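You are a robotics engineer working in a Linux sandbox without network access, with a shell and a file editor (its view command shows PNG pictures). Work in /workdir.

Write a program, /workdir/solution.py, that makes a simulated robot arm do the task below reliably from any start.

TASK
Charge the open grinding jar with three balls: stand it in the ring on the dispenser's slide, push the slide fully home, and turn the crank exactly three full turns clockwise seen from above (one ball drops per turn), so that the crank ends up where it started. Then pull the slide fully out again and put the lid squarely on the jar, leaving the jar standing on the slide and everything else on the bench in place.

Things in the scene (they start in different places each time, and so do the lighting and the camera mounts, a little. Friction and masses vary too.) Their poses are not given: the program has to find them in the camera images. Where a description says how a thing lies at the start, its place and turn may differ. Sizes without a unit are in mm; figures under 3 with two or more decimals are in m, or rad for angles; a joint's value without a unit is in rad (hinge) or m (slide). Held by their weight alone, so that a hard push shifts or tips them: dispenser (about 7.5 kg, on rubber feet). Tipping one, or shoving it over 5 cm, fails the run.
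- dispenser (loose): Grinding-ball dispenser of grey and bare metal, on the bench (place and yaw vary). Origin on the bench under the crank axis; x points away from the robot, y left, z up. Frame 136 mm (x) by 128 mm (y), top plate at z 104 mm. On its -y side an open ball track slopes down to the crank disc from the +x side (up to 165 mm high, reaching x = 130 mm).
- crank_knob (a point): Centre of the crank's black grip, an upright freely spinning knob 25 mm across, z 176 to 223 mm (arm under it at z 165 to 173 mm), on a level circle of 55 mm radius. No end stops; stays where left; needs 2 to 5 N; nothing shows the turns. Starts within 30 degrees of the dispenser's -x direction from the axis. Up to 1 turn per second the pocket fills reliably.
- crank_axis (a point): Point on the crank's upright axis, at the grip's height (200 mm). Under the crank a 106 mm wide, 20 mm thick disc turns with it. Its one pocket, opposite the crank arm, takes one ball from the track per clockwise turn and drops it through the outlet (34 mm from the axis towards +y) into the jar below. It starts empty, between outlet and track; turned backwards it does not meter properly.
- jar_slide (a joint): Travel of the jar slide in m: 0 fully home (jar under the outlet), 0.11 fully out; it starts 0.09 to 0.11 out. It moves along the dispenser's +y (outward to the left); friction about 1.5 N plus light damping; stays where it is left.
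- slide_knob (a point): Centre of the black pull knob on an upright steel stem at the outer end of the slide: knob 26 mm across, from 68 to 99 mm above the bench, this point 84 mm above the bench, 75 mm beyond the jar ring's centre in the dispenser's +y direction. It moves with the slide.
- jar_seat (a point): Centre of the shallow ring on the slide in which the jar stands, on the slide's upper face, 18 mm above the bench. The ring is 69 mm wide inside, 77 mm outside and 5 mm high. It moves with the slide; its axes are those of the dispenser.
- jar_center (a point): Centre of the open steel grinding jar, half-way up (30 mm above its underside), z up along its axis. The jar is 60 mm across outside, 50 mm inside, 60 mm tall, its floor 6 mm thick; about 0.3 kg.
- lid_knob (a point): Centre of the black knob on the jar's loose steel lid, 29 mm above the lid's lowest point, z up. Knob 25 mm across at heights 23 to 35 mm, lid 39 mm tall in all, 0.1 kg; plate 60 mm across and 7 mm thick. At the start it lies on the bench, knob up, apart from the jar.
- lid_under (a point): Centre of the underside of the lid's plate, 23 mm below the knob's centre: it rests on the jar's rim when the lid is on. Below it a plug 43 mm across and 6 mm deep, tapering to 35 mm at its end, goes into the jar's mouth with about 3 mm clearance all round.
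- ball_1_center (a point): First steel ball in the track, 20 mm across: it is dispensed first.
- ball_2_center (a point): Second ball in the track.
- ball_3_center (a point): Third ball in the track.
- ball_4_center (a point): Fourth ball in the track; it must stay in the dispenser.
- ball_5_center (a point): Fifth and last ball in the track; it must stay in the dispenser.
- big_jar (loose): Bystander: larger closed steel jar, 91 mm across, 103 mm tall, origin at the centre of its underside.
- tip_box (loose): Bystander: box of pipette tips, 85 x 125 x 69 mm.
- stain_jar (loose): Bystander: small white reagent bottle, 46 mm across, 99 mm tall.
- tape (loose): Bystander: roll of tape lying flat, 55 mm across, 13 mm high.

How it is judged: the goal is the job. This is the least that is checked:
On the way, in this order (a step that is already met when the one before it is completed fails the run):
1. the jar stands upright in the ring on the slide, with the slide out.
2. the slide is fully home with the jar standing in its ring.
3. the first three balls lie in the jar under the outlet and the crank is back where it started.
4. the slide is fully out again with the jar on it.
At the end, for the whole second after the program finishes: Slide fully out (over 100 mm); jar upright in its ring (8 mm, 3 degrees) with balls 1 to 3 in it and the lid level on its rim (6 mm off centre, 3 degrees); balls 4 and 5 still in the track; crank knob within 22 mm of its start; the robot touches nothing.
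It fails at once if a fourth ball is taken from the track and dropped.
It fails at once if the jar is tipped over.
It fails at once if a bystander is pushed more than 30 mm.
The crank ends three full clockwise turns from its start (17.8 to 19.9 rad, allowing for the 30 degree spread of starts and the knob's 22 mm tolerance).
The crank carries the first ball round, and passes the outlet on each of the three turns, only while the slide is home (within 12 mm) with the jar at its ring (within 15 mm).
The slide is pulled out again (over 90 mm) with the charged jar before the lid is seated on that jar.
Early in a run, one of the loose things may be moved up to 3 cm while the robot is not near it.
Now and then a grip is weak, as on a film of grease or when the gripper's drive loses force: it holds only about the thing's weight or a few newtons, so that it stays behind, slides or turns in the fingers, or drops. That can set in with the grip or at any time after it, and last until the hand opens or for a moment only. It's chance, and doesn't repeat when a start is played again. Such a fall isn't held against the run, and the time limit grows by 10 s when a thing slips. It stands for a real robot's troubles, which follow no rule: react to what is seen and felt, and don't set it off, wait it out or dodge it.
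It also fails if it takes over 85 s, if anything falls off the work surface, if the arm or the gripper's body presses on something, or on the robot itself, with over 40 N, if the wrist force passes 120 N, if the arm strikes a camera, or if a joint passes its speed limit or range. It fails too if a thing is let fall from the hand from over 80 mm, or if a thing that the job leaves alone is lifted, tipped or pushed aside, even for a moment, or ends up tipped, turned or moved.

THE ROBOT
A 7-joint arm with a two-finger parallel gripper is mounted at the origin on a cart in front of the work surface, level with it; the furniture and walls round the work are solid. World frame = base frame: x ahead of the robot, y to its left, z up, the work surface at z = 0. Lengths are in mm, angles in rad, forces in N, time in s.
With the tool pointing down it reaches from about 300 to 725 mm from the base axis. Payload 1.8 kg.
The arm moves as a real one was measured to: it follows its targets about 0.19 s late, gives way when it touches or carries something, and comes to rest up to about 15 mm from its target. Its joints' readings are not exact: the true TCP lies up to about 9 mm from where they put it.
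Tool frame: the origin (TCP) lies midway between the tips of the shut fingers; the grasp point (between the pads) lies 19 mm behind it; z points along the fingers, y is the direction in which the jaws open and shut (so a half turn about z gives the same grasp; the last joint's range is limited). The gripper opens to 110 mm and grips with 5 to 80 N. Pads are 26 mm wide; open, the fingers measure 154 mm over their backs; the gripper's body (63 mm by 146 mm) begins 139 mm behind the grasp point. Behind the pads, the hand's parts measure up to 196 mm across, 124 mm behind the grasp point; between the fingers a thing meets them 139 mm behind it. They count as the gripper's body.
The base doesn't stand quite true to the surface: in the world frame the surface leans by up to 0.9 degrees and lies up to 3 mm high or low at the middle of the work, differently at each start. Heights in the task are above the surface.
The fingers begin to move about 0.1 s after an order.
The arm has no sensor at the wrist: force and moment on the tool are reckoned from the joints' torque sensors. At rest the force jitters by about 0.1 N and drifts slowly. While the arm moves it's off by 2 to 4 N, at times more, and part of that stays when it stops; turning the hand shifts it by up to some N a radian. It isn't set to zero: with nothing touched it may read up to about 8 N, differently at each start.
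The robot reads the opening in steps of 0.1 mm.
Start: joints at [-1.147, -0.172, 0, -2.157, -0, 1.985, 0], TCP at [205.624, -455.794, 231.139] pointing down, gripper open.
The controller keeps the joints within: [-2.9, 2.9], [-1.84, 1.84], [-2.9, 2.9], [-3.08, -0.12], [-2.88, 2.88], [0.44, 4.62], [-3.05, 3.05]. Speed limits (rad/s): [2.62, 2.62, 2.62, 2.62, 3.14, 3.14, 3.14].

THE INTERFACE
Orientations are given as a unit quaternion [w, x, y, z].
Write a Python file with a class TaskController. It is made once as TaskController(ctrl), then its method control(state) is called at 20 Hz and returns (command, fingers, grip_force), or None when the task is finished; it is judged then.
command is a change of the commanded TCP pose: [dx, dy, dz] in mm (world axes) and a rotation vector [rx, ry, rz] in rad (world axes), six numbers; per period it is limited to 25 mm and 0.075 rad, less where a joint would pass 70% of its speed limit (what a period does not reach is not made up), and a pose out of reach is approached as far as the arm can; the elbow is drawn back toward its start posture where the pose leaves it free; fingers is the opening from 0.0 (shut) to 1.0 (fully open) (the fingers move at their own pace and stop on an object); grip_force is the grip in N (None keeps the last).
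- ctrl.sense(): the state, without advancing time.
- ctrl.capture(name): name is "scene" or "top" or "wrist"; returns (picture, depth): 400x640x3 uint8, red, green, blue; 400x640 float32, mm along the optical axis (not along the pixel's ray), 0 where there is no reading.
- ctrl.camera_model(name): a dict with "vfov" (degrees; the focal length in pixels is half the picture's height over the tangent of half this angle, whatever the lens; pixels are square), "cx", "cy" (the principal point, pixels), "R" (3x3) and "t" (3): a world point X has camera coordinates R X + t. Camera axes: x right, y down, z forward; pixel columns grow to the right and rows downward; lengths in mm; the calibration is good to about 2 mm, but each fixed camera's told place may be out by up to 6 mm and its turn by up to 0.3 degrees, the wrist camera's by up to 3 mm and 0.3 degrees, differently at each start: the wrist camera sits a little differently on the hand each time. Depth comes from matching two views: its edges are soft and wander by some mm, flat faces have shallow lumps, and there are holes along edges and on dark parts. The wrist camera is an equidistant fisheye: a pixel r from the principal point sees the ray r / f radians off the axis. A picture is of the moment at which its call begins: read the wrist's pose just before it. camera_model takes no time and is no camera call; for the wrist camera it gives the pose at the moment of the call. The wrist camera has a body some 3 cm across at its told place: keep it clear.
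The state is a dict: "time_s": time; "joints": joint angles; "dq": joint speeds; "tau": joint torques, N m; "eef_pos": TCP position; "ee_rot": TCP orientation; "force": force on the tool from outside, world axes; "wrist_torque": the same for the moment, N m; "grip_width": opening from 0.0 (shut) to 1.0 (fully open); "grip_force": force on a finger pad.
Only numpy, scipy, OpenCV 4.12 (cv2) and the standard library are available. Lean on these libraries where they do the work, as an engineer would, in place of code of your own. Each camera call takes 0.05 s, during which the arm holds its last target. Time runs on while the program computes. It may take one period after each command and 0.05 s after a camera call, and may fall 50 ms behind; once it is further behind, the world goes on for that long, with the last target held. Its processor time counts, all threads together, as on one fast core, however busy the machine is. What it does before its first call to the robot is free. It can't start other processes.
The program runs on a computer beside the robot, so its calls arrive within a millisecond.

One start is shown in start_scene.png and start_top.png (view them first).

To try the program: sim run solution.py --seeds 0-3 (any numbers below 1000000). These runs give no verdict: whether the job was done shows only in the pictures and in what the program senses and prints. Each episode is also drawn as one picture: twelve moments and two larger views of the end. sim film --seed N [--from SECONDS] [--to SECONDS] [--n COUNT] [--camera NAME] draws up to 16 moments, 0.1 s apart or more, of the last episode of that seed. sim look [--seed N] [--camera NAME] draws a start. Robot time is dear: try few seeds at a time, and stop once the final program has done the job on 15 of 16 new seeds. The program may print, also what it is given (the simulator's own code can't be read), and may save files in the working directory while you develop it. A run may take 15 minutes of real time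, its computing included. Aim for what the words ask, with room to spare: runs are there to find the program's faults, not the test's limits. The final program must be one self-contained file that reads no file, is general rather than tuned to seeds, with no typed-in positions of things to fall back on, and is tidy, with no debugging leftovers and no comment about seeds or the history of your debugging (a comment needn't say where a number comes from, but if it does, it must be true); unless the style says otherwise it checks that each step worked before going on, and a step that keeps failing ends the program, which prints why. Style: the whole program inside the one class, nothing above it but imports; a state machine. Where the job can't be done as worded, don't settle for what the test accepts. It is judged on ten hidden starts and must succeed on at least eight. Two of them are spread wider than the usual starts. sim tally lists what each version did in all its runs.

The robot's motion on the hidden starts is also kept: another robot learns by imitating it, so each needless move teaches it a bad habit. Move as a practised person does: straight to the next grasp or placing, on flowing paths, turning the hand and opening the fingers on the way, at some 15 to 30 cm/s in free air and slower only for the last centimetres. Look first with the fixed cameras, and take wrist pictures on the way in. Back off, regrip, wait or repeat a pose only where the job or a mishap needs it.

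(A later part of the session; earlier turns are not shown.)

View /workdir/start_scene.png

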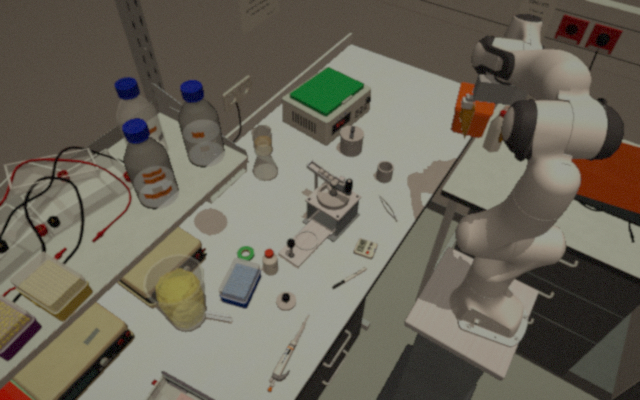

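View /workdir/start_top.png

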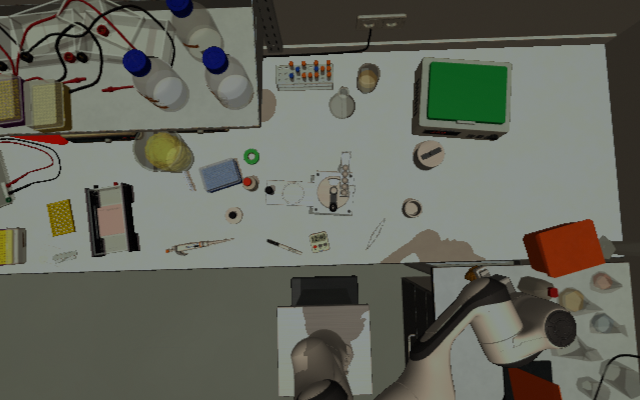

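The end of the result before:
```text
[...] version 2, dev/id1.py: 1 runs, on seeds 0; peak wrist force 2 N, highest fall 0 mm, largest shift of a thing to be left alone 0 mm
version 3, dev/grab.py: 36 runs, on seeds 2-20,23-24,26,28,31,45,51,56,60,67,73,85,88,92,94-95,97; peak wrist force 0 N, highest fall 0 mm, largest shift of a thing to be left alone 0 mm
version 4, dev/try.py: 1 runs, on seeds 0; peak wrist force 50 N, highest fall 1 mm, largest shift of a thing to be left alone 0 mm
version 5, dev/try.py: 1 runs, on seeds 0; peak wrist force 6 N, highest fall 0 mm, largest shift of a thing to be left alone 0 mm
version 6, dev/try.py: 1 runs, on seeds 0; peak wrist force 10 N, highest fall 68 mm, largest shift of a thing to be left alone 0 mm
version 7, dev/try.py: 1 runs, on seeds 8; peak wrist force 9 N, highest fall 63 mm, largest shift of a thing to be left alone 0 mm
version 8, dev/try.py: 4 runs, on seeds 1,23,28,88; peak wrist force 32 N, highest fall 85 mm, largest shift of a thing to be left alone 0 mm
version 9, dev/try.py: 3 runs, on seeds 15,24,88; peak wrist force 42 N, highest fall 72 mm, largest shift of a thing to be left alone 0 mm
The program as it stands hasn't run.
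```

```bash
cd /workdir && cat -n solution.py | sed -n 254,377p
```

```bash
cd /workdir && cat -n solution.py | sed -n 620,880p
```

```bash
cd /workdir && cat -n solution.py | sed -n 880,1200p
```

```text
   254	            return self._retry("push_slide", "the slide did not go home")
   255	        return "turn_crank"
   256	
   257	    def _turn_crank(self):
   258	        knob, seen = self.CRANK_KNOB, False
   259	
   260	        def grasp():
   261	            return self._grasp(knob, self.crank)
   262	
   263	        def watch():
   264	            nonlocal seen
   265	            if self.tcp[2] > knob.tips and self._look_due(grasp(), 150):
   266	                view = self._look("wrist")
   267	                if self.crank_start is None:
   268	                    travel = self._measure_axis(view)
   269	                    if travel > 5:
   270	                        self.travel = travel
   271	                        return "slide out"
   272	                seen |= self._measure_crank(view, 15 if seen else 70)
   273	                if seen and self._still_to_turn() < 9:
   274	                    return "turned"
   275	
   276	        if self.crank is None:
   277	            self.crank = self._on_crank_circle(self.yaw + np.pi)
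   278	        self.opening = knob.opening
   279	        circle = [self._grasp(knob, self._on_crank_circle(bearing)) for bearing in np.arange(8) * np.pi / 4]
   280	        attitude = self._cheapest(*self._attitudes(knob, circle, range(-90, 46, 15), [(0, 0)],
   281	                                                   [(self.goal[3], 100)], low=False))
   282	        hover = np.r_[self._raised(grasp(), knob.tall - knob.tips + 12), attitude]
   283	        outcome = yield from self._transit(hover, grasp, watch)
   284	        if outcome is None and not seen:
   285	            yield from self._wait(0.3)
   286	            outcome = watch() or (None if seen else "unseen")
   287	        if outcome is None:
   288	            outcome = yield from self._descend(grasp, knob.tall - knob.tips + 6, watch)
   289	        if outcome == "slide out":
   290	            return self._retry("push_slide", "the slide did not go home")
   291	        if outcome == "arrived":
   292	            if self.crank_start is None:
   293	                self.crank_start = self._bearing(self.crank)
   294	            if not (yield from self._grip(knob)):
   295	                return self._retry("turn_crank", "the fingers missed the crank's knob")
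   296	            kept_hold = yield from self._wind()
   297	            yield from self._release(knob)
   298	            seen = self._measure_crank(self._look("wrist"), 20 if kept_hold else 70)
   299	            if self._still_to_turn() > 9 or not (seen or kept_hold):
   300	                return self._retry("turn_crank", "the crank's knob slipped or stuck")
   301	        elif outcome != "turned":
   302	            return self._retry("turn_crank", "the crank's knob can't be reached")
   303	        if self.balls_left is not None and self.balls_left > self.BALLS - self.TURNS:
   304	            return self._stop(f"{self.balls_left} balls are still in the track after {self.TURNS} turns")
   305	        return "pull_slide"
   306	
   307	    def _pull_slide(self):
   308	        if not (yield from self._reach_slide_knob()):
   309	            return self._retry("pull_slide", "the slide's knob can't be reached")
   310	        if not (yield from self._move_slide(self.TRAVEL)):
   311	            return self._retry("pull_slide", "the slide did not come fully out")
   312	        self.thing = self.LID
   313	        return "pick"
   314	
   315	    def _withdraw(self):
   316	        yield from self._follow([self.goal, self._raised(self.goal, self.WITHDRAWAL)])
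   317	        yield from self._wait(0.2)
   318	        view, knob = self._look("wrist"), self.knob
   319	        self._measure_slide(view, 25)
   320	        base = self.SLIDE_TOP + self.JAR.tall - self.PLUG_DEPTH
   321	        place = self._find(view, self.LID, self.places["lid"], 25, [base])
   322	        if place is None or not self._in_place(place):
   323	            return self._retry("search", "the lid does not sit squarely on the jar")
   324	        if (knob - self.knob) @ self._outward(self.yaw) > 10:
   325	            return self._stop("the slide is no longer fully out")
   326	        return "done"
   327	
   328	    # ------------------------------------------------------------------ parts of states
   329	
   330	    def _grip(self, thing, meanwhile=None):
   331	        """Close on a thing, the hand free to centre itself; True if it is held."""
   332	        self._stiffen(along=np.zeros(3))
   333	        self.opening, self.grip_force, start = 0, thing.force, self.now
   334	        yield
   335	        if meanwhile:
   336	            meanwhile()
   337	        while self.now - start < 1.5:
   338	            before = self.width
   339	            yield
   340	            if self.now - start > 0.3 and abs(self.width - before) < 0.25 and (
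   341	                    self.squeeze > 0.5 * thing.force or self.now - start > 0.8):
   342	                break
   343	        self._rest_here()
   344	        self.gripped_width = self.width
   345	        held = -8 < self.width - thing.width < 3
   346	        if not held:
   347	            yield from self._release(thing)
   348	        return held
   349	
   350	    def _grip_lost(self):
   351	        return abs(self.width - self.gripped_width) > 4
   352	
   353	    def _release(self, thing):
   354	        self._rest_here()
   355	        self.opening, self.held, start = thing.opening, None, self.now
   356	        while self.width < thing.width + 12 and self.now - start < 1:
   357	            yield
   358	
   359	    def _reach_slide_knob(self, sideways=False):
   360	        """Bring the open fingers round the knob: straight from beside the jar if the jaws lie
   361	        across the slide, or else from above."""
   362	        def grasp():
   363	            return self._grasp(knob, self.knob, attitude)
   364	
   365	        def watch():
   366	            if self._look_due(grasp(), 150):
   367	                self._measure_slide(self._look("wrist"), 25)
   368	
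   369	        knob, aligned = self.SLIDE_KNOB, self.yaw + np.pi / 2
   370	        entry = knob.tall - knob.tips + 6
   371	        out = self._grasp(knob, self.knob) + self._outward(self.yaw) * (self.TRAVEL - self.travel)
   372	        attitude = self._cheapest(*self._attitudes(knob, [out, self._raised(out, entry + 26)], range(0, 31, 10),
   373	                                                   [(tilt, 0) for tilt in range(0, 21, 5)], [(aligned, 0)]))
   374	        if sideways and np.abs(np.array([self.goal[3:], attitude]) - (aligned, 0, 0)).max() < 0.1:
   375	            yield from self._follow([self.goal, np.r_[grasp(), attitude]], speed=170)
   376	            self.opening = knob.opening
   377	            return (yield from self._descend(grasp, 0)) == "arrived"
```

```text
   620	            if report:
   621	                self.goal = self.model + 0.1 * self.model_rate
   622	                return report
   623	            dt = min(0.05 + self.now - before, 0.1)
   624	            clock += dt
   625	            if aim:
   626	                shift[:3] += np.clip((aim() - planned - shift[:3]) * 6, -70, 70) * dt
   627	            self.goal = np.array([np.interp(clock, times, column) for column in path.T]) / self.POSE_SCALE + shift
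   628	            yield
   629	
   630	    def _descend(self, aim, entry, watch=None, press=False):
   631	        """Sink onto the point `aim()`, going below `entry` above it only when lined up.
   632	        Returns "arrived", "touched" or what `watch()` reports. With `press` it feels for the touch."""
   633	        self._stiffen()
   634	        rest_force, start = self._steady_force(), self.now
   635	        while self.now - start < 4:
   636	            before = self.now
   637	            report = watch() if watch and (press or self.tcp[2] - aim()[2] > 18) else None
   638	            if report:
   639	                return report
   640	            dt, target = min(0.05 + self.now - before, 0.1), aim()
   641	            height = self.tcp[2] - target[2]
   642	            if height > entry + 4:
   643	                rest_force = self._steady_force()
   644	            if self.force[2] - rest_force[2] > (5 if press and height < 10 else 10):
   645	                self._rest_here()
   646	                return "touched"
   647	            if not press and self._beside(target) < 2.5 and abs(height) < 2.5:
   648	                return "arrived"
   649	            self.goal[:2] += np.clip((target - self.goal[:3])[:2] * 10, -80, 80) * dt
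   650	            off = min(self._beside(target), self._beside(target + self.model[:3] - self.goal[:3]))
   651	            lined_up = off < (3 if press else 8) + 2 * max(self.now - start - 1, 0)
   652	            above = self.goal[2] - target[2]
   653	            lowest = (-14 if press else 0) if lined_up else min(entry, above)
   654	            speed = np.clip(4 * above, 33, 75) if press else np.clip(7 * above, 35, self.SINKING)
   655	            self.goal[2] = target[2] + max(above - speed * dt, lowest)
   656	            if press and height < 8:
   657	                self.integrating = np.diag([1.0, 1.0, 0.0])
   658	                if self.model[2] - target[2] < -9:
   659	                    self._rest_here()
   660	                    return "touched"
   661	            yield
   662	        return "arrived" if not press and self._beside(aim()) < 5 else "touched"
   663	
   664	    def _transit(self, end, aim=None, watch=None, sinking=SINKING):
   665	        """Go to a pose on the shortest arc that clears everything; a load is kept low, so that a
   666	        slip does little harm. With an aim, the path ends sinking."""
   667	        start, top = self.goal.copy(), self._raised(end, 20 if aim else 0)
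   668	        chord, relief = (end - start)[:2], self._obstacles(self.thing if self.held is not None else None)
   669	        side = np.array([-chord[1], chord[0]])
   670	
   671	        def arcs(shapes, count):
   672	            """Cubic Bezier curves, by their two sideways bulges and how late the hand turns."""
   673	            first, second, late = np.transpose(shapes)[..., None, None]
   674	            u = np.linspace(0, 1, count)[:, None]
   675	            xy = start[:2] + (3 * u * (1 - u) ** 2 * (0.15 * chord + first * side)
   676	                              + 3 * u * u * (1 - u) * (0.85 * chord + second * side) + u ** 3 * chord)
   677	            steps = np.linalg.norm(np.diff(xy, axis=1, prepend=xy[:, :1]), axis=2) + 1e-3
   678	            run = np.cumsum(steps, axis=1)
   679	            turned = np.clip(run / (0.93 * run[:, -1:]), 0, 1)[..., None]
   680	            turned = turned - late * turned * (1 - turned)
   681	            poses = np.dstack([xy, np.zeros_like(run), start[3:] + (end - start)[3:] * turned])
   682	            near_end = np.minimum(run, run[:, -1:] - run) < 50
   683	            floor = self._floor(poses.reshape(-1, 6), relief, near_end.ravel()).reshape(run.shape)
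   684	            floor[:, [0, -1]] = np.maximum(floor[:, [0, -1]], [start[2], top[2]])
   685	            # The lowest concave profile: the envelope of the straight lines that rest on the floor.
   686	            lines = np.tan(np.radians(np.linspace(-78, 78, 53)))[:, None, None] * run
   687	            poses[..., 2] = (lines + (floor - lines).max(axis=2, keepdims=True)).min(axis=0)
   688	            return poses
   689	
   690	        bulges = np.array([-0.7, -0.55, -0.4, -0.27, -0.14, 0, 0.14, 0.27, 0.4, 0.55, 0.7])
   691	        shapes = np.array([(a, b, late) for a in bulges for b in bulges for late in (0, 1, -1) if a * b >= 0])
   692	        poses = arcs(shapes, 36)
   693	        z, radius = poses[..., 2], np.linalg.norm(poses[..., :2], axis=2)
   694	        length = np.linalg.norm(np.diff(poses[..., :3], axis=1), axis=2).sum(axis=1) + z[:, 0] + z[:, -1]
   695	        cramped = np.maximum(self.REACH[0] + 25 - radius, radius - self.REACH[1] + 20).clip(0).max(axis=1)
   696	        cost = (length + (self.held is not None) * (z.max(axis=1) + 2 * z.mean(axis=1)) + 10 * cramped
   697	                + 5 * np.abs(shapes[:, 2]) + 0.5 * self._crowding(poses[:, 1:-1]).max(axis=1))
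   698	        path = arcs(shapes[[cost.argmin()]], 106)[0]
   699	        return (yield from self._follow(np.vstack([start, path, end]), aim, watch, sinking=sinking))
   700	
   701	    # ------------------------------------------------------------------ obstacles
   702	
   703	    def _cells(self, xy):
   704	        cells = np.round((np.asarray(xy)[..., :2] - self.MAP_ORIGIN) / self.MAP_CELL).astype(int)
   705	        return tuple(np.moveaxis(np.clip(cells, 0, np.subtract(self.MAP_SHAPE, 1)), -1, 0))
   706	
   707	    def _cell_offsets(self, point):
   708	        x, y = np.indices(self.MAP_SHAPE) * self.MAP_CELL
   709	        return x + self.MAP_ORIGIN[0] - point[0], y + self.MAP_ORIGIN[1] - point[1]
   710	
   711	    def _map(self, view):
   712	        """Update the heights of the surroundings. The robot is left out, and so are the dispenser,
   713	        the jar and the lid, which `_obstacles` draws sharply where they are known to be."""
   714	        height = cv2.medianBlur(np.nan_to_num(view.height), 3)
   715	        xy = view.eye[:2] + (view.rays * np.nan_to_num(view.depth)[..., None]) @ view.R[:, :2]
   716	        share = np.clip(xy @ self.tcp[:2] / (self.tcp[:2] @ self.tcp[:2]), -1, 1)[..., None]
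   717	        robot = (np.linalg.norm(xy - share * self.tcp[:2], axis=2) < 200) & (height > 240)
   718	        robot |= (np.linalg.norm(xy - self.tcp[:2], axis=2) < 110) & (height > max(self.tcp[2], 110))
   719	        usable = np.isfinite(view.height) & (cv2.dilate(robot.astype(np.uint8), np.ones((13, 13))) == 0)
   720	        fresh = np.full(self.MAP_SHAPE, -np.inf, np.float32)
   721	        np.maximum.at(fresh, self._cells(xy[usable]), height[usable])
   722	        self.relief = np.where(np.isfinite(fresh), fresh, self.relief)
   723	        known = cv2.dilate((self._known_parts() > 30).astype(np.uint8), np.ones((7, 7))) > 0
   724	        self.relief[known & (self.relief < self.OVERHEAD)] = 0
   725	        self.shelves = np.where(self.relief > self.OVERHEAD, self.relief, 0)
   726	        self.shelves *= cv2.dilate(cv2.erode(self.shelves, np.ones((2, 2))), np.ones((5, 5))) > 0
   727	        self.shelves = cv2.dilate(self.shelves, np.ones((5, 5)))    # depth has holes along edges
   728	
   729	    def _known_parts(self, without=None):
   730	        """The heights of the dispenser, the jar and the lid on the map's grid."""
   731	        x, y = self._cell_offsets(self.axis)
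   732	        u, v = x * np.cos(self.yaw) + y * np.sin(self.yaw), y * np.cos(self.yaw) - x * np.sin(self.yaw)
   733	        parts = [((np.abs(u) < 68) & (np.abs(v) < 64), self.PLATE_TOP),
   734	                 (np.hypot(u, v) < 53, self.DISC.faces[0][0]),
   735	                 ((np.abs(u - 60) < 72) & (np.abs(v - self.TRACK_Y) < 16), 165),      # track
   736	                 ((np.abs(u - 15) < 14) & (np.abs(v + 60) < 14), 155),                # its bracket
   737	                 ((np.abs(u) < 42) & (v > 0) & (v < self.KNOB_HOME + self.travel + 14), 26),
   738	                 (np.hypot(u, v) < 16, 180)]                                          # crank hub
   739	        if self.crank is None:              # anywhere it may start
   740	            parts.append(((np.hypot(u, v) < 68) & (u < -35) & (np.abs(v) < 41), self.CRANK_KNOB.tall))
   741	        round_things = [(self.SLIDE_KNOB, self.knob, 14, 0), (self.CRANK_KNOB, self.crank, 14, 0)]
   742	        round_things += [(thing, self.places[thing.name], 31, self._base(thing)) for thing in (self.JAR, self.LID)]
   743	        parts += [(np.hypot(*self._cell_offsets(place)) < radius, base + thing.tall)
   744	                  for thing, place, radius, base in round_things if place is not None and thing is not without]
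   745	        return np.max([area * np.float32(height) for area, height in parts], axis=0)
   746	
   747	    def _obstacles(self, without=None):
   748	        """The heights of everything that the hand passes over."""
   749	        surroundings = np.where(self.relief < self.OVERHEAD, self.relief, 0)
   750	        return np.maximum(surroundings, self._known_parts(without)).clip(self.LOW_CLUTTER)
   751	
   752	    def _widened(self, heights, margin):
   753	        size = 2 * round(margin / self.MAP_CELL) + 1
   754	        return cv2.dilate(heights, cv2.getStructuringElement(cv2.MORPH_ELLIPSE, (size, size)))
   755	
   756	    def _placed(self, poses, points):
   757	        """Map cells and heights above the TCP of hand points (x, y, height) at each pose."""
   758	        x, y, h = np.array(points, np.float32).T
   759	        poses = poses.astype(np.float32)[..., None]
   760	        yaw, tilt, pitch = poses[..., 3, :], poses[..., 4, :], poses[..., 5, :]
   761	        x, h = x + h * pitch, h - x * pitch
   762	        ahead, left = x * np.cos(yaw) + y * np.sin(yaw), x * np.sin(yaw) - y * np.cos(yaw)
   763	        xy = np.stack([poses[..., 0, :] + ahead - h * tilt, poses[..., 1, :] + left], axis=-1)
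   764	        return self._cells(xy), h + ahead * tilt
   765	
   766	    @staticmethod
   767	    def _underside(opening):
   768	        """Points on the underside of the fingers, the gripper's body and the camera."""
   769	        return [(x, y, height) for xs, half_y, count, height in (
   770	            ((-13, 13), opening / 2 + 22, 7, 0), ((-13, 13), opening / 2 + 32, 2, 40),
   771	            ((-14, 14), opening / 2 + 43, 2, 90), ((-32, 0, 32), 75, 6, 150), ((60, 100), 45, 4, 195))
   772	            for x in xs for y in np.linspace(-half_y, half_y, count)]
   773	
   774	    def _floor(self, poses, relief, near_end=True):
   775	        """The lowest safe TCP height at each pose; the margin is smaller near a path's ends."""
   776	        points = self._underside(self.opening or self.thing.width)
   777	        if self.held is not None:
   778	            bottom = -self.held[2] - self.thing.faces[0][0]
   779	            points += [(r * np.cos(a), r * np.sin(a), bottom) for r, count in ((10, 3), (30, 10))
   780	                       for a in np.arange(count) * 2 * np.pi / count]
   781	        cells, height = self._placed(poses, points)
   782	        tight, wide = ((self._widened(relief, margin)[cells] - height).max(axis=1) for margin in (10, 20))
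   783	        return np.where(near_end, tight, wide) + self.bench_z + 20
   784	
   785	    def _crowding(self, poses, relief=None, opening=0):
   786	        """A cost for each pose that grows as the wrist nears a shelf, or the hand the `relief`."""
   787	        ceiling = np.percentile(self.shelves[self.shelves > 0], 10) - 25 if self.shelves.any() else np.inf
   788	        x, y, bottom, top = np.array(self.UPPER_HAND).T
   789	        cells, height = self._placed(poses, np.c_[x, y, top])
   790	        height = height + poses[..., 2:3] - self.bench_z
   791	        if relief is not None:
   792	            low_cells, low_height = self._placed(poses, self._underside(opening))
   793	            low_height = np.maximum(low_height + poses[..., 2:3] - self.bench_z - 8, self.LOW_CLUTTER + 6)
   794	        cost = np.zeros(poses.shape[:-1])
   795	        for margin, weight in ((0, 3000), (10, 1000), (20, 200), (30, 30)):
   796	            hits = (height > ceiling) & (height - top + bottom < self._widened(self.shelves, margin)[cells] + 15)
   797	            cost += weight * hits.any(axis=-1)
   798	            if relief is not None:
   799	                cost += weight * (self._widened(relief, margin)[low_cells] > low_height).any(axis=-1)
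   800	        return cost
   801	
   802	    def _attitudes(self, thing, points, turns, leans, neighbours, low=True):
   803	        """Attitudes for working on a thing at `points`, and their costs, by turn from jaws across
   804	        the slide and by lean (tilt, pitch), in degrees. Room round the hand counts most, then little
   805	        leaning, and little turning from the (yaw, distance) of the moves before and after."""
   806	        options = np.radians([[(turn + 90, *lean) for lean in leans] for turn in turns]) + (self.yaw, 0, 0)
   807	        poses = np.array([np.concatenate(np.broadcast_arrays(point, options), axis=2) for point in points])
   808	        cost = self._crowding(poses, self._obstacles(thing) if low else None, thing.opening).max(axis=0)
   809	        cost += np.abs(options[..., 1:]) @ self.POSE_SCALE[4:]
   810	        for yaw, distance in neighbours:
   811	            cost += np.hypot(distance + 50, self.POSE_SCALE[3] * (options[..., 0] - yaw))
   812	        cost[np.abs(options[..., 0] - np.arctan2(points[0][1], points[0][0])) > self.LAST_JOINT] = np.inf
   813	        return options, cost
   814	
   815	    @staticmethod
   816	    def _cheapest(options, cost):
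   817	        return options.reshape(-1, 3)[cost.argmin()]
   818	
   819	    def _seating_attitudes(self, leans):
   820	        seat = self._grasp(self.thing, self._destination())
   821	        turns = range(-20, 41, 10) if self.thing is self.JAR else range(-60, 91, 10)
   822	        return self._attitudes(self.thing, [self._raised(seat, height) for height in (0, 30, 62)], turns, leans,
   823	                               [(self.yaw + np.pi / 2, 0)] * 2)
   824	
   825	    def _picking_attitude(self):
   826	        """The thing is carried level, so the pitch has to suit the seating as well."""
   827	        grasp = self._grasp(self.thing, self.places[self.thing.name])
   828	        leans = [(0, pitch) for pitch in range(-18, 19, 6)]
   829	        options, cost = self._attitudes(
   830	            self.thing, [self._raised(grasp, height) for height in (0, 40, 80)], np.arange(-180, 91, 7.5), leans,
   831	            [(self.goal[3], self._beside(grasp)), (self.yaw + np.pi / 2, np.linalg.norm(grasp - self._ring()))])
   832	        return self._cheapest(options, cost + self._seating_attitudes(leans)[1].min(axis=0))
   833	
   834	    # ------------------------------------------------------------------ pictures
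   835	
   836	    def _look(self, name):
   837	        """Take a picture and express its depth as height above the bench."""
   838	        state, cam = self.ctrl.sense(), self.ctrl.camera_model(name)
   839	        rgb, depth = self.ctrl.capture(name)
   840	        self._read(self.ctrl.sense())
   841	        self.last_look = self.now
   842	        R, hand = np.asarray(cam["R"]), self._rotation(state).as_matrix()
   843	        focal = 0.5 * depth.shape[0] / np.tan(np.radians(cam["vfov"]) / 2)
   844	        centre, fisheye = np.array([cam["cx"], cam["cy"]]), name == "wrist"
   845	        if name not in self.rays:
   846	            pixel = (np.dstack(np.meshgrid(*map(np.arange, depth.shape[::-1]))) - centre) / focal
   847	            if fisheye:
   848	                angle = np.linalg.norm(pixel, axis=2, keepdims=True) + 1e-9
   849	                pixel *= np.tan(angle) / angle
   850	            self.rays[name] = np.dstack([pixel, np.ones(depth.shape)]).astype(np.float32)
   851	        rays = self.rays[name]
   852	        eye = -R.T @ cam["t"] - fisheye * self.camera_bias * hand[:, 1]
   853	        depth = np.where(depth > 0, depth, np.float32(np.nan))
   854	
   855	        points = (eye + (rays[::5, ::5] * depth[::5, ::5, None]) @ R).reshape(-1, 3)
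   856	        flat = (np.abs(points[:, 2]) < 35) & (np.hypot(*points[:, :2].T) > self.REACH[0])
   857	        flat &= np.hypot(*(points[:, :2] - eye[:2]).T) < (330 if fisheye else 550)
   858	        design, z = np.c_[points[flat, :2], np.ones(flat.sum())], points[flat, 2]
   859	        plane = np.array([0.0, 0.0, np.percentile(z, 35) if len(z) else 0.0])
   860	        for band in (9, 6, 4, 2.5, 2.5) if fisheye else (20, 12, 9):
   861	            near = np.abs(z - design @ plane) < band
   862	            if near.sum() > 100:
   863	                plane = np.linalg.lstsq(design[near], z[near], rcond=None)[0]
   864	        up = np.array([-plane[0], -plane[1], 1.0])
   865	        height = depth * (rays @ (R @ up).astype(np.float32)) + np.float32(eye @ up - plane[2])
   866	        if fisheye:
   867	            self.up, self.bench_z = up, plane @ (*self.tcp[:2], 1)
   868	        return SimpleNamespace(
   869	            R=R, eye=eye, focal=focal, centre=centre, fisheye=fisheye, rays=rays, depth=depth,
   870	            height=height, plane=plane if fisheye else np.zeros(3), hand=hand,
   871	            tcp=np.array(state["eef_pos"]), grey=cv2.cvtColor(rgb, cv2.COLOR_RGB2HSV)[..., 2].astype(np.float32))
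   872	
   873	    def _look_due(self, target, within):
   874	        return self._beside(target) < within and self.now - self.last_look > 0.28
   875	
   876	    @staticmethod
   877	    def _level(view, point):
   878	        return point[2] - view.plane @ (*point[:2], 1)
   879	
   880	    @staticmethod
```

```text
   880	    @staticmethod
   881	    def _grid(half, cell):
   882	        """x and y offsets of a square grid (rows along x)."""
   883	        steps = np.arange(-round(half / cell), round(half / cell) + 1) * float(cell)
   884	        return np.meshgrid(steps, steps, indexing="ij")
   885	
   886	    @staticmethod
   887	    def _sample(view, x, y, level):
   888	        """Height and brightness seen along the rays through points `level` above the bench."""
   889	        p = (np.dstack([x, y, view.plane[0] * x + view.plane[1] * y + view.plane[2] + level])
   890	             - view.eye) @ view.R.T
   891	        r = np.hypot(p[..., 0], p[..., 1]) + 1e-9
   892	        scale = view.focal * (np.arctan2(r, p[..., 2]) / r if view.fisheye else 1 / p[..., 2])
   893	        uv = (view.centre + p[..., :2] * scale[..., None]).astype(np.float32)
   894	        return (cv2.remap(view.height, uv, None, cv2.INTER_NEAREST, borderValue=np.nan),
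   895	                cv2.remap(view.grey, uv, None, cv2.INTER_LINEAR, borderMode=cv2.BORDER_REPLICATE))
   896	
   897	    @staticmethod
   898	    def _correlate(image, kernel):
   899	        return cv2.filter2D(image.astype(np.float32), -1, kernel.astype(np.float32),
   900	                            borderType=cv2.BORDER_CONSTANT)
   901	
   902	    def _band_mean(self, image, cell, inner, outer):
   903	        """Mean of the valid readings in a circular band round every cell."""
   904	        r = np.hypot(*self._grid(outer, cell))
   905	        band, valid = (r >= inner) & (r <= outer), np.isfinite(image)
   906	        count = self._correlate(valid, band)
   907	        mean = self._correlate(np.where(valid, image, 0), band) / np.maximum(count, 1)
   908	        return np.where(count > 0.15 * band.sum(), mean, np.nan)
   909	
   910	    # ------------------------------------------------------------------ wrist camera
   911	
   912	    def _find(self, view, thing, guess, reach, bases=(0,)):
   913	        """A thing's place within `reach` of a guess, standing at one of the heights `bases`,
   914	        or None. Depth finds its faces; the colour picture then sharpens the result."""
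   915	        cell = 1.0 if reach < 30 else 1.5
   916	        dx, dy = self._grid(reach + thing.faces[0][2] + 8, cell)
   917	        x, y, best = guess[0] + dx, guess[1] + dy, (0.3, None, None)
   918	        for base in bases:
   919	            scores = []
   920	            for top, inner, outer, tolerance in thing.faces:
   921	                h, grey = self._sample(view, x, y, base + top)
   922	                on, below = np.abs(h - base - top) < tolerance, h < base + top - tolerance
   923	                if thing.dark:
   924	                    on &= grey < 0.45 * np.percentile(view.grey[::8, ::8], 75)
   925	                r = np.hypot(*self._grid(outer + 7, cell))
   926	                face = (r <= outer) & (r >= max(inner, outer - 13))
   927	                around = (r > outer + 1) & (r <= outer + 7) | (r < inner - 1) & (r >= inner - 7)
   928	                scores.append(np.clip(self._correlate(on, face / face.sum()) * 2, 0, 1) ** 0.5 * (
   929	                    self._correlate(on / 2 - below, face / face.sum())
   930	                    + self._correlate(below / 2 - on, around / around.sum())))
   931	            score = np.where(np.hypot(dx, dy) <= reach, np.nan_to_num(np.mean(scores, axis=0)), 0)
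   932	            if score.max() > best[0]:
   933	                best = score.max(), score.argmax(), base
   934	        self._dbg = best
   935	        _, index, base = best
   936	        if index is None:
   937	            return None
   938	
   939	        top, inner, outer, tolerance = thing.faces[0]
   940	        xy, level = np.array([x.flat[index], y.flat[index]]), base + top
   941	        dx, dy = self._grid(outer, 1)
   942	        h = self._sample(view, xy[0] + dx, xy[1] + dy, level)[0]
   943	        h = h[(np.hypot(dx, dy) <= outer) & (np.hypot(dx, dy) >= inner) & (np.abs(h - level) < tolerance + 2)]
   944	        measured = np.percentile(h, 70 if inner else 50)
   945	        if thing.dark:
   946	            measured = level
   947	        xy += (view.eye[:2] - xy) * (measured - level) / (view.eye[2] - level)
   948	        self._dbg += (xy.copy(),)
   949	        if thing.edges:
   950	            xy = self._trace_edges(view, xy, measured, thing.edges)
   951	        elif thing is self.SLIDE_KNOB:
   952	            xy = self._trace_silhouette(view, xy)
   953	        return np.r_[xy, view.plane @ (*xy, 1) + measured]
   954	
   955	    def _trace_edges(self, view, xy, level, radii):
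   956	        """The centre near xy from which most brightness edges lie on circles of these radii."""
   957	        cell, slack = 0.5, 4
   958	        dx, dy = self._grid(max(radii) + 2 + slack, cell)
   959	        h, grey = self._sample(view, xy[0] + dx, xy[1] + dy, level)
   960	        grey = cv2.GaussianBlur(np.log(grey + 10), (0, 0), 1.2)
   961	        gx, gy = np.gradient(grey)
   962	        weight = ~(h > level + 8) / (gx ** 2 + gy ** 2 + 0.012 ** 2) ** 0.75
   963	        kx, ky = self._grid(max(radii) + 2, cell)
   964	        r = np.hypot(kx, ky) + 1e-6
   965	        circles = sum(np.exp(-0.5 * ((r - radius) / 0.6) ** 2) for radius in radii) / r ** 2
   966	        score = sum(cv2.matchTemplate((image * weight).astype(np.float32),
   967	                                      (kernel * circles).astype(np.float32), cv2.TM_CCORR)
   968	                    for image, kernel in ((gx * gx - gy * gy, kx * kx - ky * ky), (gx * gy, 4 * kx * ky)))
   969	        shift = np.array(np.unravel_index(score.argmax(), score.shape)) * cell - slack
   970	        return xy + shift if np.abs(shift).max() < slack else xy
   971	
   972	    def _trace_silhouette(self, view, xy):
   973	        """The centre of the slide knob's black outline, if that is whole and near xy."""
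   974	        dx, dy = self._grid(26, 0.5)
   975	        grey = self._sample(view, xy[0] + dx, xy[1] + dy, 85)[1]
   976	        r = np.hypot(dx, dy)
   977	        black, surround = np.median(grey[r < 8]), np.percentile(grey[r > 20], 20)
   978	        mask = cv2.morphologyEx((grey < black + 0.4 * (surround - black)).astype(np.uint8), cv2.MORPH_OPEN,
   979	                                cv2.getStructuringElement(cv2.MORPH_ELLIPSE, (21, 21))) > 0
   980	        if not 430 < mask.sum() / 4 < 720:
   981	            return xy
   982	        shift = np.array([dx[mask].mean(), dy[mask].mean()])
   983	        return xy + shift if np.linalg.norm(shift) < 5 else xy
   984	
   985	    def _measure_held(self, view):
   986	        expected = view.tcp + view.hand @ self.held
   987	        base = self._level(view, expected) - self.thing.faces[0][0]
   988	        place = self._find(view, self.thing, expected, 20, [base, base - 8, base - 16, base - 24])
   989	        if place is not None:
   990	            self.held = view.hand.T @ (place - view.tcp)
   991	            if self.thing is self.JAR:      # the jaws centre it, so any offset is the camera's
   992	                self.camera_bias += 0.5 * self.held[1]
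   993	                self.held[1] *= 0.5
   994	                self._measure_skew(view, place)
   995	
   996	    def _measure_skew(self, view, rim):
   997	        """Whether the jar has swung about the jaws' axis, from its wall below the rim."""
   998	        up = self.up / np.linalg.norm(self.up)
   999	        ahead = np.cross(up, view.hand[:, 1])
  1000	        points = view.eye - rim + (view.rays[::2, ::2] * view.depth[::2, ::2, None]).reshape(-1, 3) @ view.R
  1001	        x, y, z = (points @ np.c_[ahead, view.hand[:, 1], -up]).T
  1002	        wall = (np.abs(y) < 15) & (z > 12) & (z < 48) & (np.abs(x - 30) < 16)
  1003	        if wall.sum() > 20:
  1004	            swing = np.median(x[wall] - np.sqrt(29.5 ** 2 - y[wall] ** 2)) * self.JAR.tall / np.median(z[wall])
  1005	            self.skew = swing if abs(swing) > 2.5 else 0.0
  1006	
  1007	    def _measure_ring(self, view):
  1008	        """Turn the slide's direction about its knob towards the low ridge that the ring makes."""
  1009	        ring, cell, slack = self._ring(), 0.5, 6
  1010	        dx, dy = self._grid(44 + slack, cell)
  1011	        h = self._sample(view, ring[0] + dx, ring[1] + dy, self.SLIDE_TOP + 3)[0]
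  1012	        slide = np.abs(h - self.SLIDE_TOP - 1.5) < 5
  1013	        if slide.mean() < 0.1:
  1014	            return
  1015	        rise = np.where(slide, np.clip(h - np.median(h[slide]), -1, 3), 0)
  1016	        off_ring = np.hypot(*self._grid(44, cell)) - 36.5
  1017	        ridge = np.exp(-0.5 * (off_ring / 2) ** 2) - 0.42 * (np.abs(off_ring) < 6)
  1018	        score = cv2.matchTemplate(rise.astype(np.float32), ridge.astype(np.float32), cv2.TM_CCORR)
  1019	        shift = np.array(np.unravel_index(score.argmax(), score.shape)) * cell - slack
  1020	        out = self._outward(self.yaw)[:2]
  1021	        self._dbg2 = (score.max(), shift @ out, shift @ (out[1], -out[0]))
  1022	        if score.max() > 900 and abs(shift @ out) < 2.5:
  1023	            self.yaw += 0.45 * (shift @ (out[1], -out[0])) / self.KNOB_TO_RING
  1024	
  1025	    def _measure_slide(self, view, reach):
  1026	        place = self._find(view, self.SLIDE_KNOB, self.knob, reach)
  1027	        if place is not None:
  1028	            if self.crank is None:          # until the disc is seen, the axis goes with the knob
  1029	                self.axis = self.axis + place - self.knob
  1030	            self.knob = place
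  1031	        return place is not None
  1032	
  1033	    def _measure_jar_offset(self, view):
  1034	        centred = self._ring() + self.up * self.JAR.tall
  1035	        place = self._find(view, self.JAR, centred, 12, [self.SLIDE_TOP])
  1036	        if place is not None:
  1037	            self.jar_offset = np.r_[np.clip((place - centred)[:2], -4.5, 4.5), 0]
  1038	
  1039	    def _measure_axis(self, view):
  1040	        """Refine the crank's axis; returns the slide's travel if its knob shows as well, else 0."""
  1041	        axis = self._find(view, self.DISC, self.axis, 20)
  1042	        if axis is None:
  1043	            return 0
  1044	        self.axis, knob = axis, self._find(view, self.SLIDE_KNOB, self.knob, 20)
  1045	        return 0 if knob is None else (knob - axis) @ self._outward(self.yaw) - self.KNOB_HOME
  1046	
  1047	    def _count_balls(self, view):
  1048	        """How many balls wait in the track, or None if the places that tell are hidden."""
  1049	        dx, dy = self._grid(4, 1)
  1050	        out, count = self._outward(self.yaw), 1     # the crank's arm hides the first place
  1051	        self._dbg = []
  1052	        for slot in range(1, 5):
  1053	            centre = self.axis + out * self.TRACK_Y + np.array([out[1], -out[0], 0]) * 19.7 * slot
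  1054	            top = 146 + 3.5 * slot
  1055	            h = self._sample(view, centre[0] + dx, centre[1] + dy, top)[0]
  1056	            rise = np.median(h[np.isfinite(h)]) - top if np.isfinite(h).mean() > 0.5 else np.inf
  1057	            self._dbg.append(round(float(rise), 1))
  1058	            if rise > 8:
  1059	                return None
  1060	            if rise < -8:
  1061	                break
  1062	            count += 1
  1063	        print("balls", self._dbg)
  1064	        return count
  1065	
  1066	    def _measure_crank(self, view, reach):
  1067	        place = self._find(view, self.CRANK_KNOB, self.crank, reach)
  1068	        if place is None:
  1069	            return False
  1070	        self.crank = place
  1071	        if self.crank_start is not None:
  1072	            self.turned += self._wrap(self.crank_start - self.turned - self._bearing(place))
  1073	        return True
  1074	
  1075	    # ------------------------------------------------------------------ overhead camera
  1076	
  1077	    def _resurvey(self):
  1078	        """Another look from overhead while the fingers close, in case something was moved."""
  1079	        if self.thing is self.JAR:
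  1080	            view = self._look("top")
  1081	            if self.crank is None and self._off_dispenser(*self.tcp[:2]):
  1082	                self._spot_dispenser(view)
  1083	            lid = self._spot_lid(view, self.places["lid"])
  1084	            if lid is not None:
  1085	                self.places["lid"] = lid
  1086	            self._map(view)
  1087	
  1088	    def _bench_grid(self, cell, near=None):
  1089	        """A grid over the reachable bench, or round one point, and which of its cells count."""
  1090	        if near is not None:
  1091	            dx, dy = self._grid(90, cell)
  1092	            return near[0] + dx, near[1] + dy, np.hypot(dx, dy) < 55
  1093	        x, y = np.mgrid[self.REACH[0] - 60:self.REACH[1] + 90:cell, -self.REACH[1]:self.REACH[1]:cell]
  1094	        return x, y, np.abs(np.hypot(x, y) - np.mean(self.REACH)) < np.ptp(self.REACH) / 2 + 20
  1095	
  1096	    def _spot_dispenser(self, view):
  1097	        """Find the crank's axis, the yaw and the slide's knob from above; True if found."""
  1098	        def tall(x, y):
  1099	            h = self._sample(view, x, y, self.PLATE_TOP + 6)[0]
  1100	            return np.where(np.isnan(h) | (h > 240), np.nan, (h > 70) * 1.0)
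  1101	
  1102	        x, y, counts = self._bench_grid(6)
  1103	        body = tall(x, y)
  1104	        score = self._band_mean(body, 6, 40, 64) - self._band_mean(body, 6, 92, 112)
  1105	        best = np.argmax(np.nan_to_num(score) * counts)
  1106	        dx, dy = self._grid(175, 2.5)
  1107	        x, y = x.flat[best] + dx, y.flat[best] + dy
  1108	        body = np.nan_to_num(2 * tall(x, y) - 1).astype(np.float32)
  1109	        tx, ty = self._grid(150, 2.5)
  1110	        fits = []
  1111	        for yaw in np.radians(np.arange(-60, 61, 4)):
  1112	            u, v = tx * np.cos(yaw) + ty * np.sin(yaw), ty * np.cos(yaw) - tx * np.sin(yaw)
  1113	            outside = np.minimum(np.maximum(np.abs(u) - 68, np.abs(v) - 64),
  1114	                                 np.maximum(np.abs(u - 65) - 65, np.abs(v - self.TRACK_Y) - 15))
  1115	            model = (np.clip(-outside / 2, -1, 1) * (np.abs(outside) < 15)).astype(np.float32)
  1116	            match = cv2.matchTemplate(body, model, cv2.TM_CCORR) / np.abs(model).sum()
  1117	            i, j = np.add(np.unravel_index(match.argmax(), match.shape), len(tx) // 2)
  1118	            fits.append((match.max(), yaw, x[i, j], y[i, j]))
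  1119	        quality, yaw, *axis = max(fits)
  1120	        self._dbg = quality
  1121	        if quality < 0.45:
  1122	            return False
  1123	
  1124	        guess = axis + self._outward(yaw)[:2] * (self.KNOB_HOME + 0.9 * self.TRAVEL)
  1125	        dx, dy = self._grid(55, 1.5)
  1126	        h, grey = self._sample(view, guess[0] + dx, guess[1] + dy, 88)
  1127	        core = self._band_mean(grey, 1.5, 0, 12)
  1128	        best = np.argmin(np.where(np.hypot(dx, dy) < 32, core, np.inf))
  1129	        if core.flat[best] > 0.45 * np.percentile(grey, 75) or (h > 150).mean() > 0.05:
  1130	            if self.axis is not None and quality > 0.6 and np.linalg.norm(axis - self.axis[:2]) > 8:
  1131	                moved = np.r_[axis - self.axis[:2], 0]      # the arm hides the knob
  1132	                self.axis, self.knob = self.axis + moved, self.knob + moved
  1133	            return False
  1134	        self.axis = np.r_[axis, self.DISC.faces[0][0]]
  1135	        self.knob = np.r_[guess + (dx.flat[best], dy.flat[best]), self.SLIDE_KNOB.faces[0][0]]
  1136	        self.yaw = np.arctan2(axis[0] - self.knob[0], self.knob[1] - axis[1])
  1137	        self.travel = np.linalg.norm(self.knob[:2] - axis) - self.KNOB_HOME
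  1138	        return True
  1139	
  1140	    def _off_dispenser(self, x, y):
  1141	        """Where a loose thing can stand without overlapping the dispenser or its slide."""
  1142	        out = self._outward(self.yaw)
  1143	        along = (x - self.axis[0]) * out[0] + (y - self.axis[1]) * out[1]
  1144	        across = (x - self.axis[0]) * out[1] - (y - self.axis[1]) * out[0]
  1145	        return ((np.abs(across) > np.where(along < 85, 85, 55))
  1146	                | (along < -80) | (along > self.KNOB_HOME + self.TRAVEL + 15))
  1147	
  1148	    def _spot_jar(self, view):
  1149	        """The open jar from above: a dark, raised ring round a hollow."""
  1150	        x, y, counts = self._bench_grid(3)
  1151	        h, grey = self._sample(view, x, y, 45)
  1152	        rim = self._band_mean(np.clip(h, -10, 40), 3, 20, 31)
  1153	        score = rim - self._band_mean(np.clip(h, -10, 15), 3, 42, 52)
  1154	        score += 0.7 * np.minimum(rim - self._band_mean(h, 3, 0, 11), 15)
  1155	        score += 20 * (1 - self._band_mean(grey, 3, 18, 30) / self._band_mean(grey, 3, 38, 50))
  1156	        low = self._band_mean(np.where(np.isnan(h), np.nan, h > 65), 3, 0, 34) < 0.04
  1157	        score = np.nan_to_num(score) * (low & counts & self._off_dispenser(x, y))
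  1158	        best = score.argmax()
  1159	        return np.array([x.flat[best], y.flat[best], self.JAR.faces[0][0]]) if score.flat[best] > 33 else None
  1160	
  1161	    def _spot_lid(self, view, near=None):
  1162	        """The lid from above: a low black dot with brighter metal all round it."""
  1163	        x, y, counts = self._bench_grid(3, near)
  1164	        h, grey = self._sample(view, x, y, 35)
  1165	        dx, dy = self._grid(27, 3)
  1166	        band = np.abs(np.hypot(dx, dy) - 21) <= 3
  1167	        sectors = [band & (np.floor(np.arctan2(dy, dx) / (np.pi / 4)) % 8 == k) for k in range(8)]
  1168	        around = np.min([self._correlate(grey, sector / sector.sum()) for sector in sectors], axis=0)
  1169	        score = 1 - self._band_mean(grey, 3, 0, 10) / (around + 1)
  1170	        rise = self._band_mean(h, 3, 0, 24)
  1171	        score = np.nan_to_num(score) * ((rise > 3) & (rise < 35) & counts & self._off_dispenser(x, y))
  1172	        best = score.argmax()
  1173	        return np.array([x.flat[best], y.flat[best], self.LID.faces[0][0]]) if score.flat[best] > 0.5 else None
```

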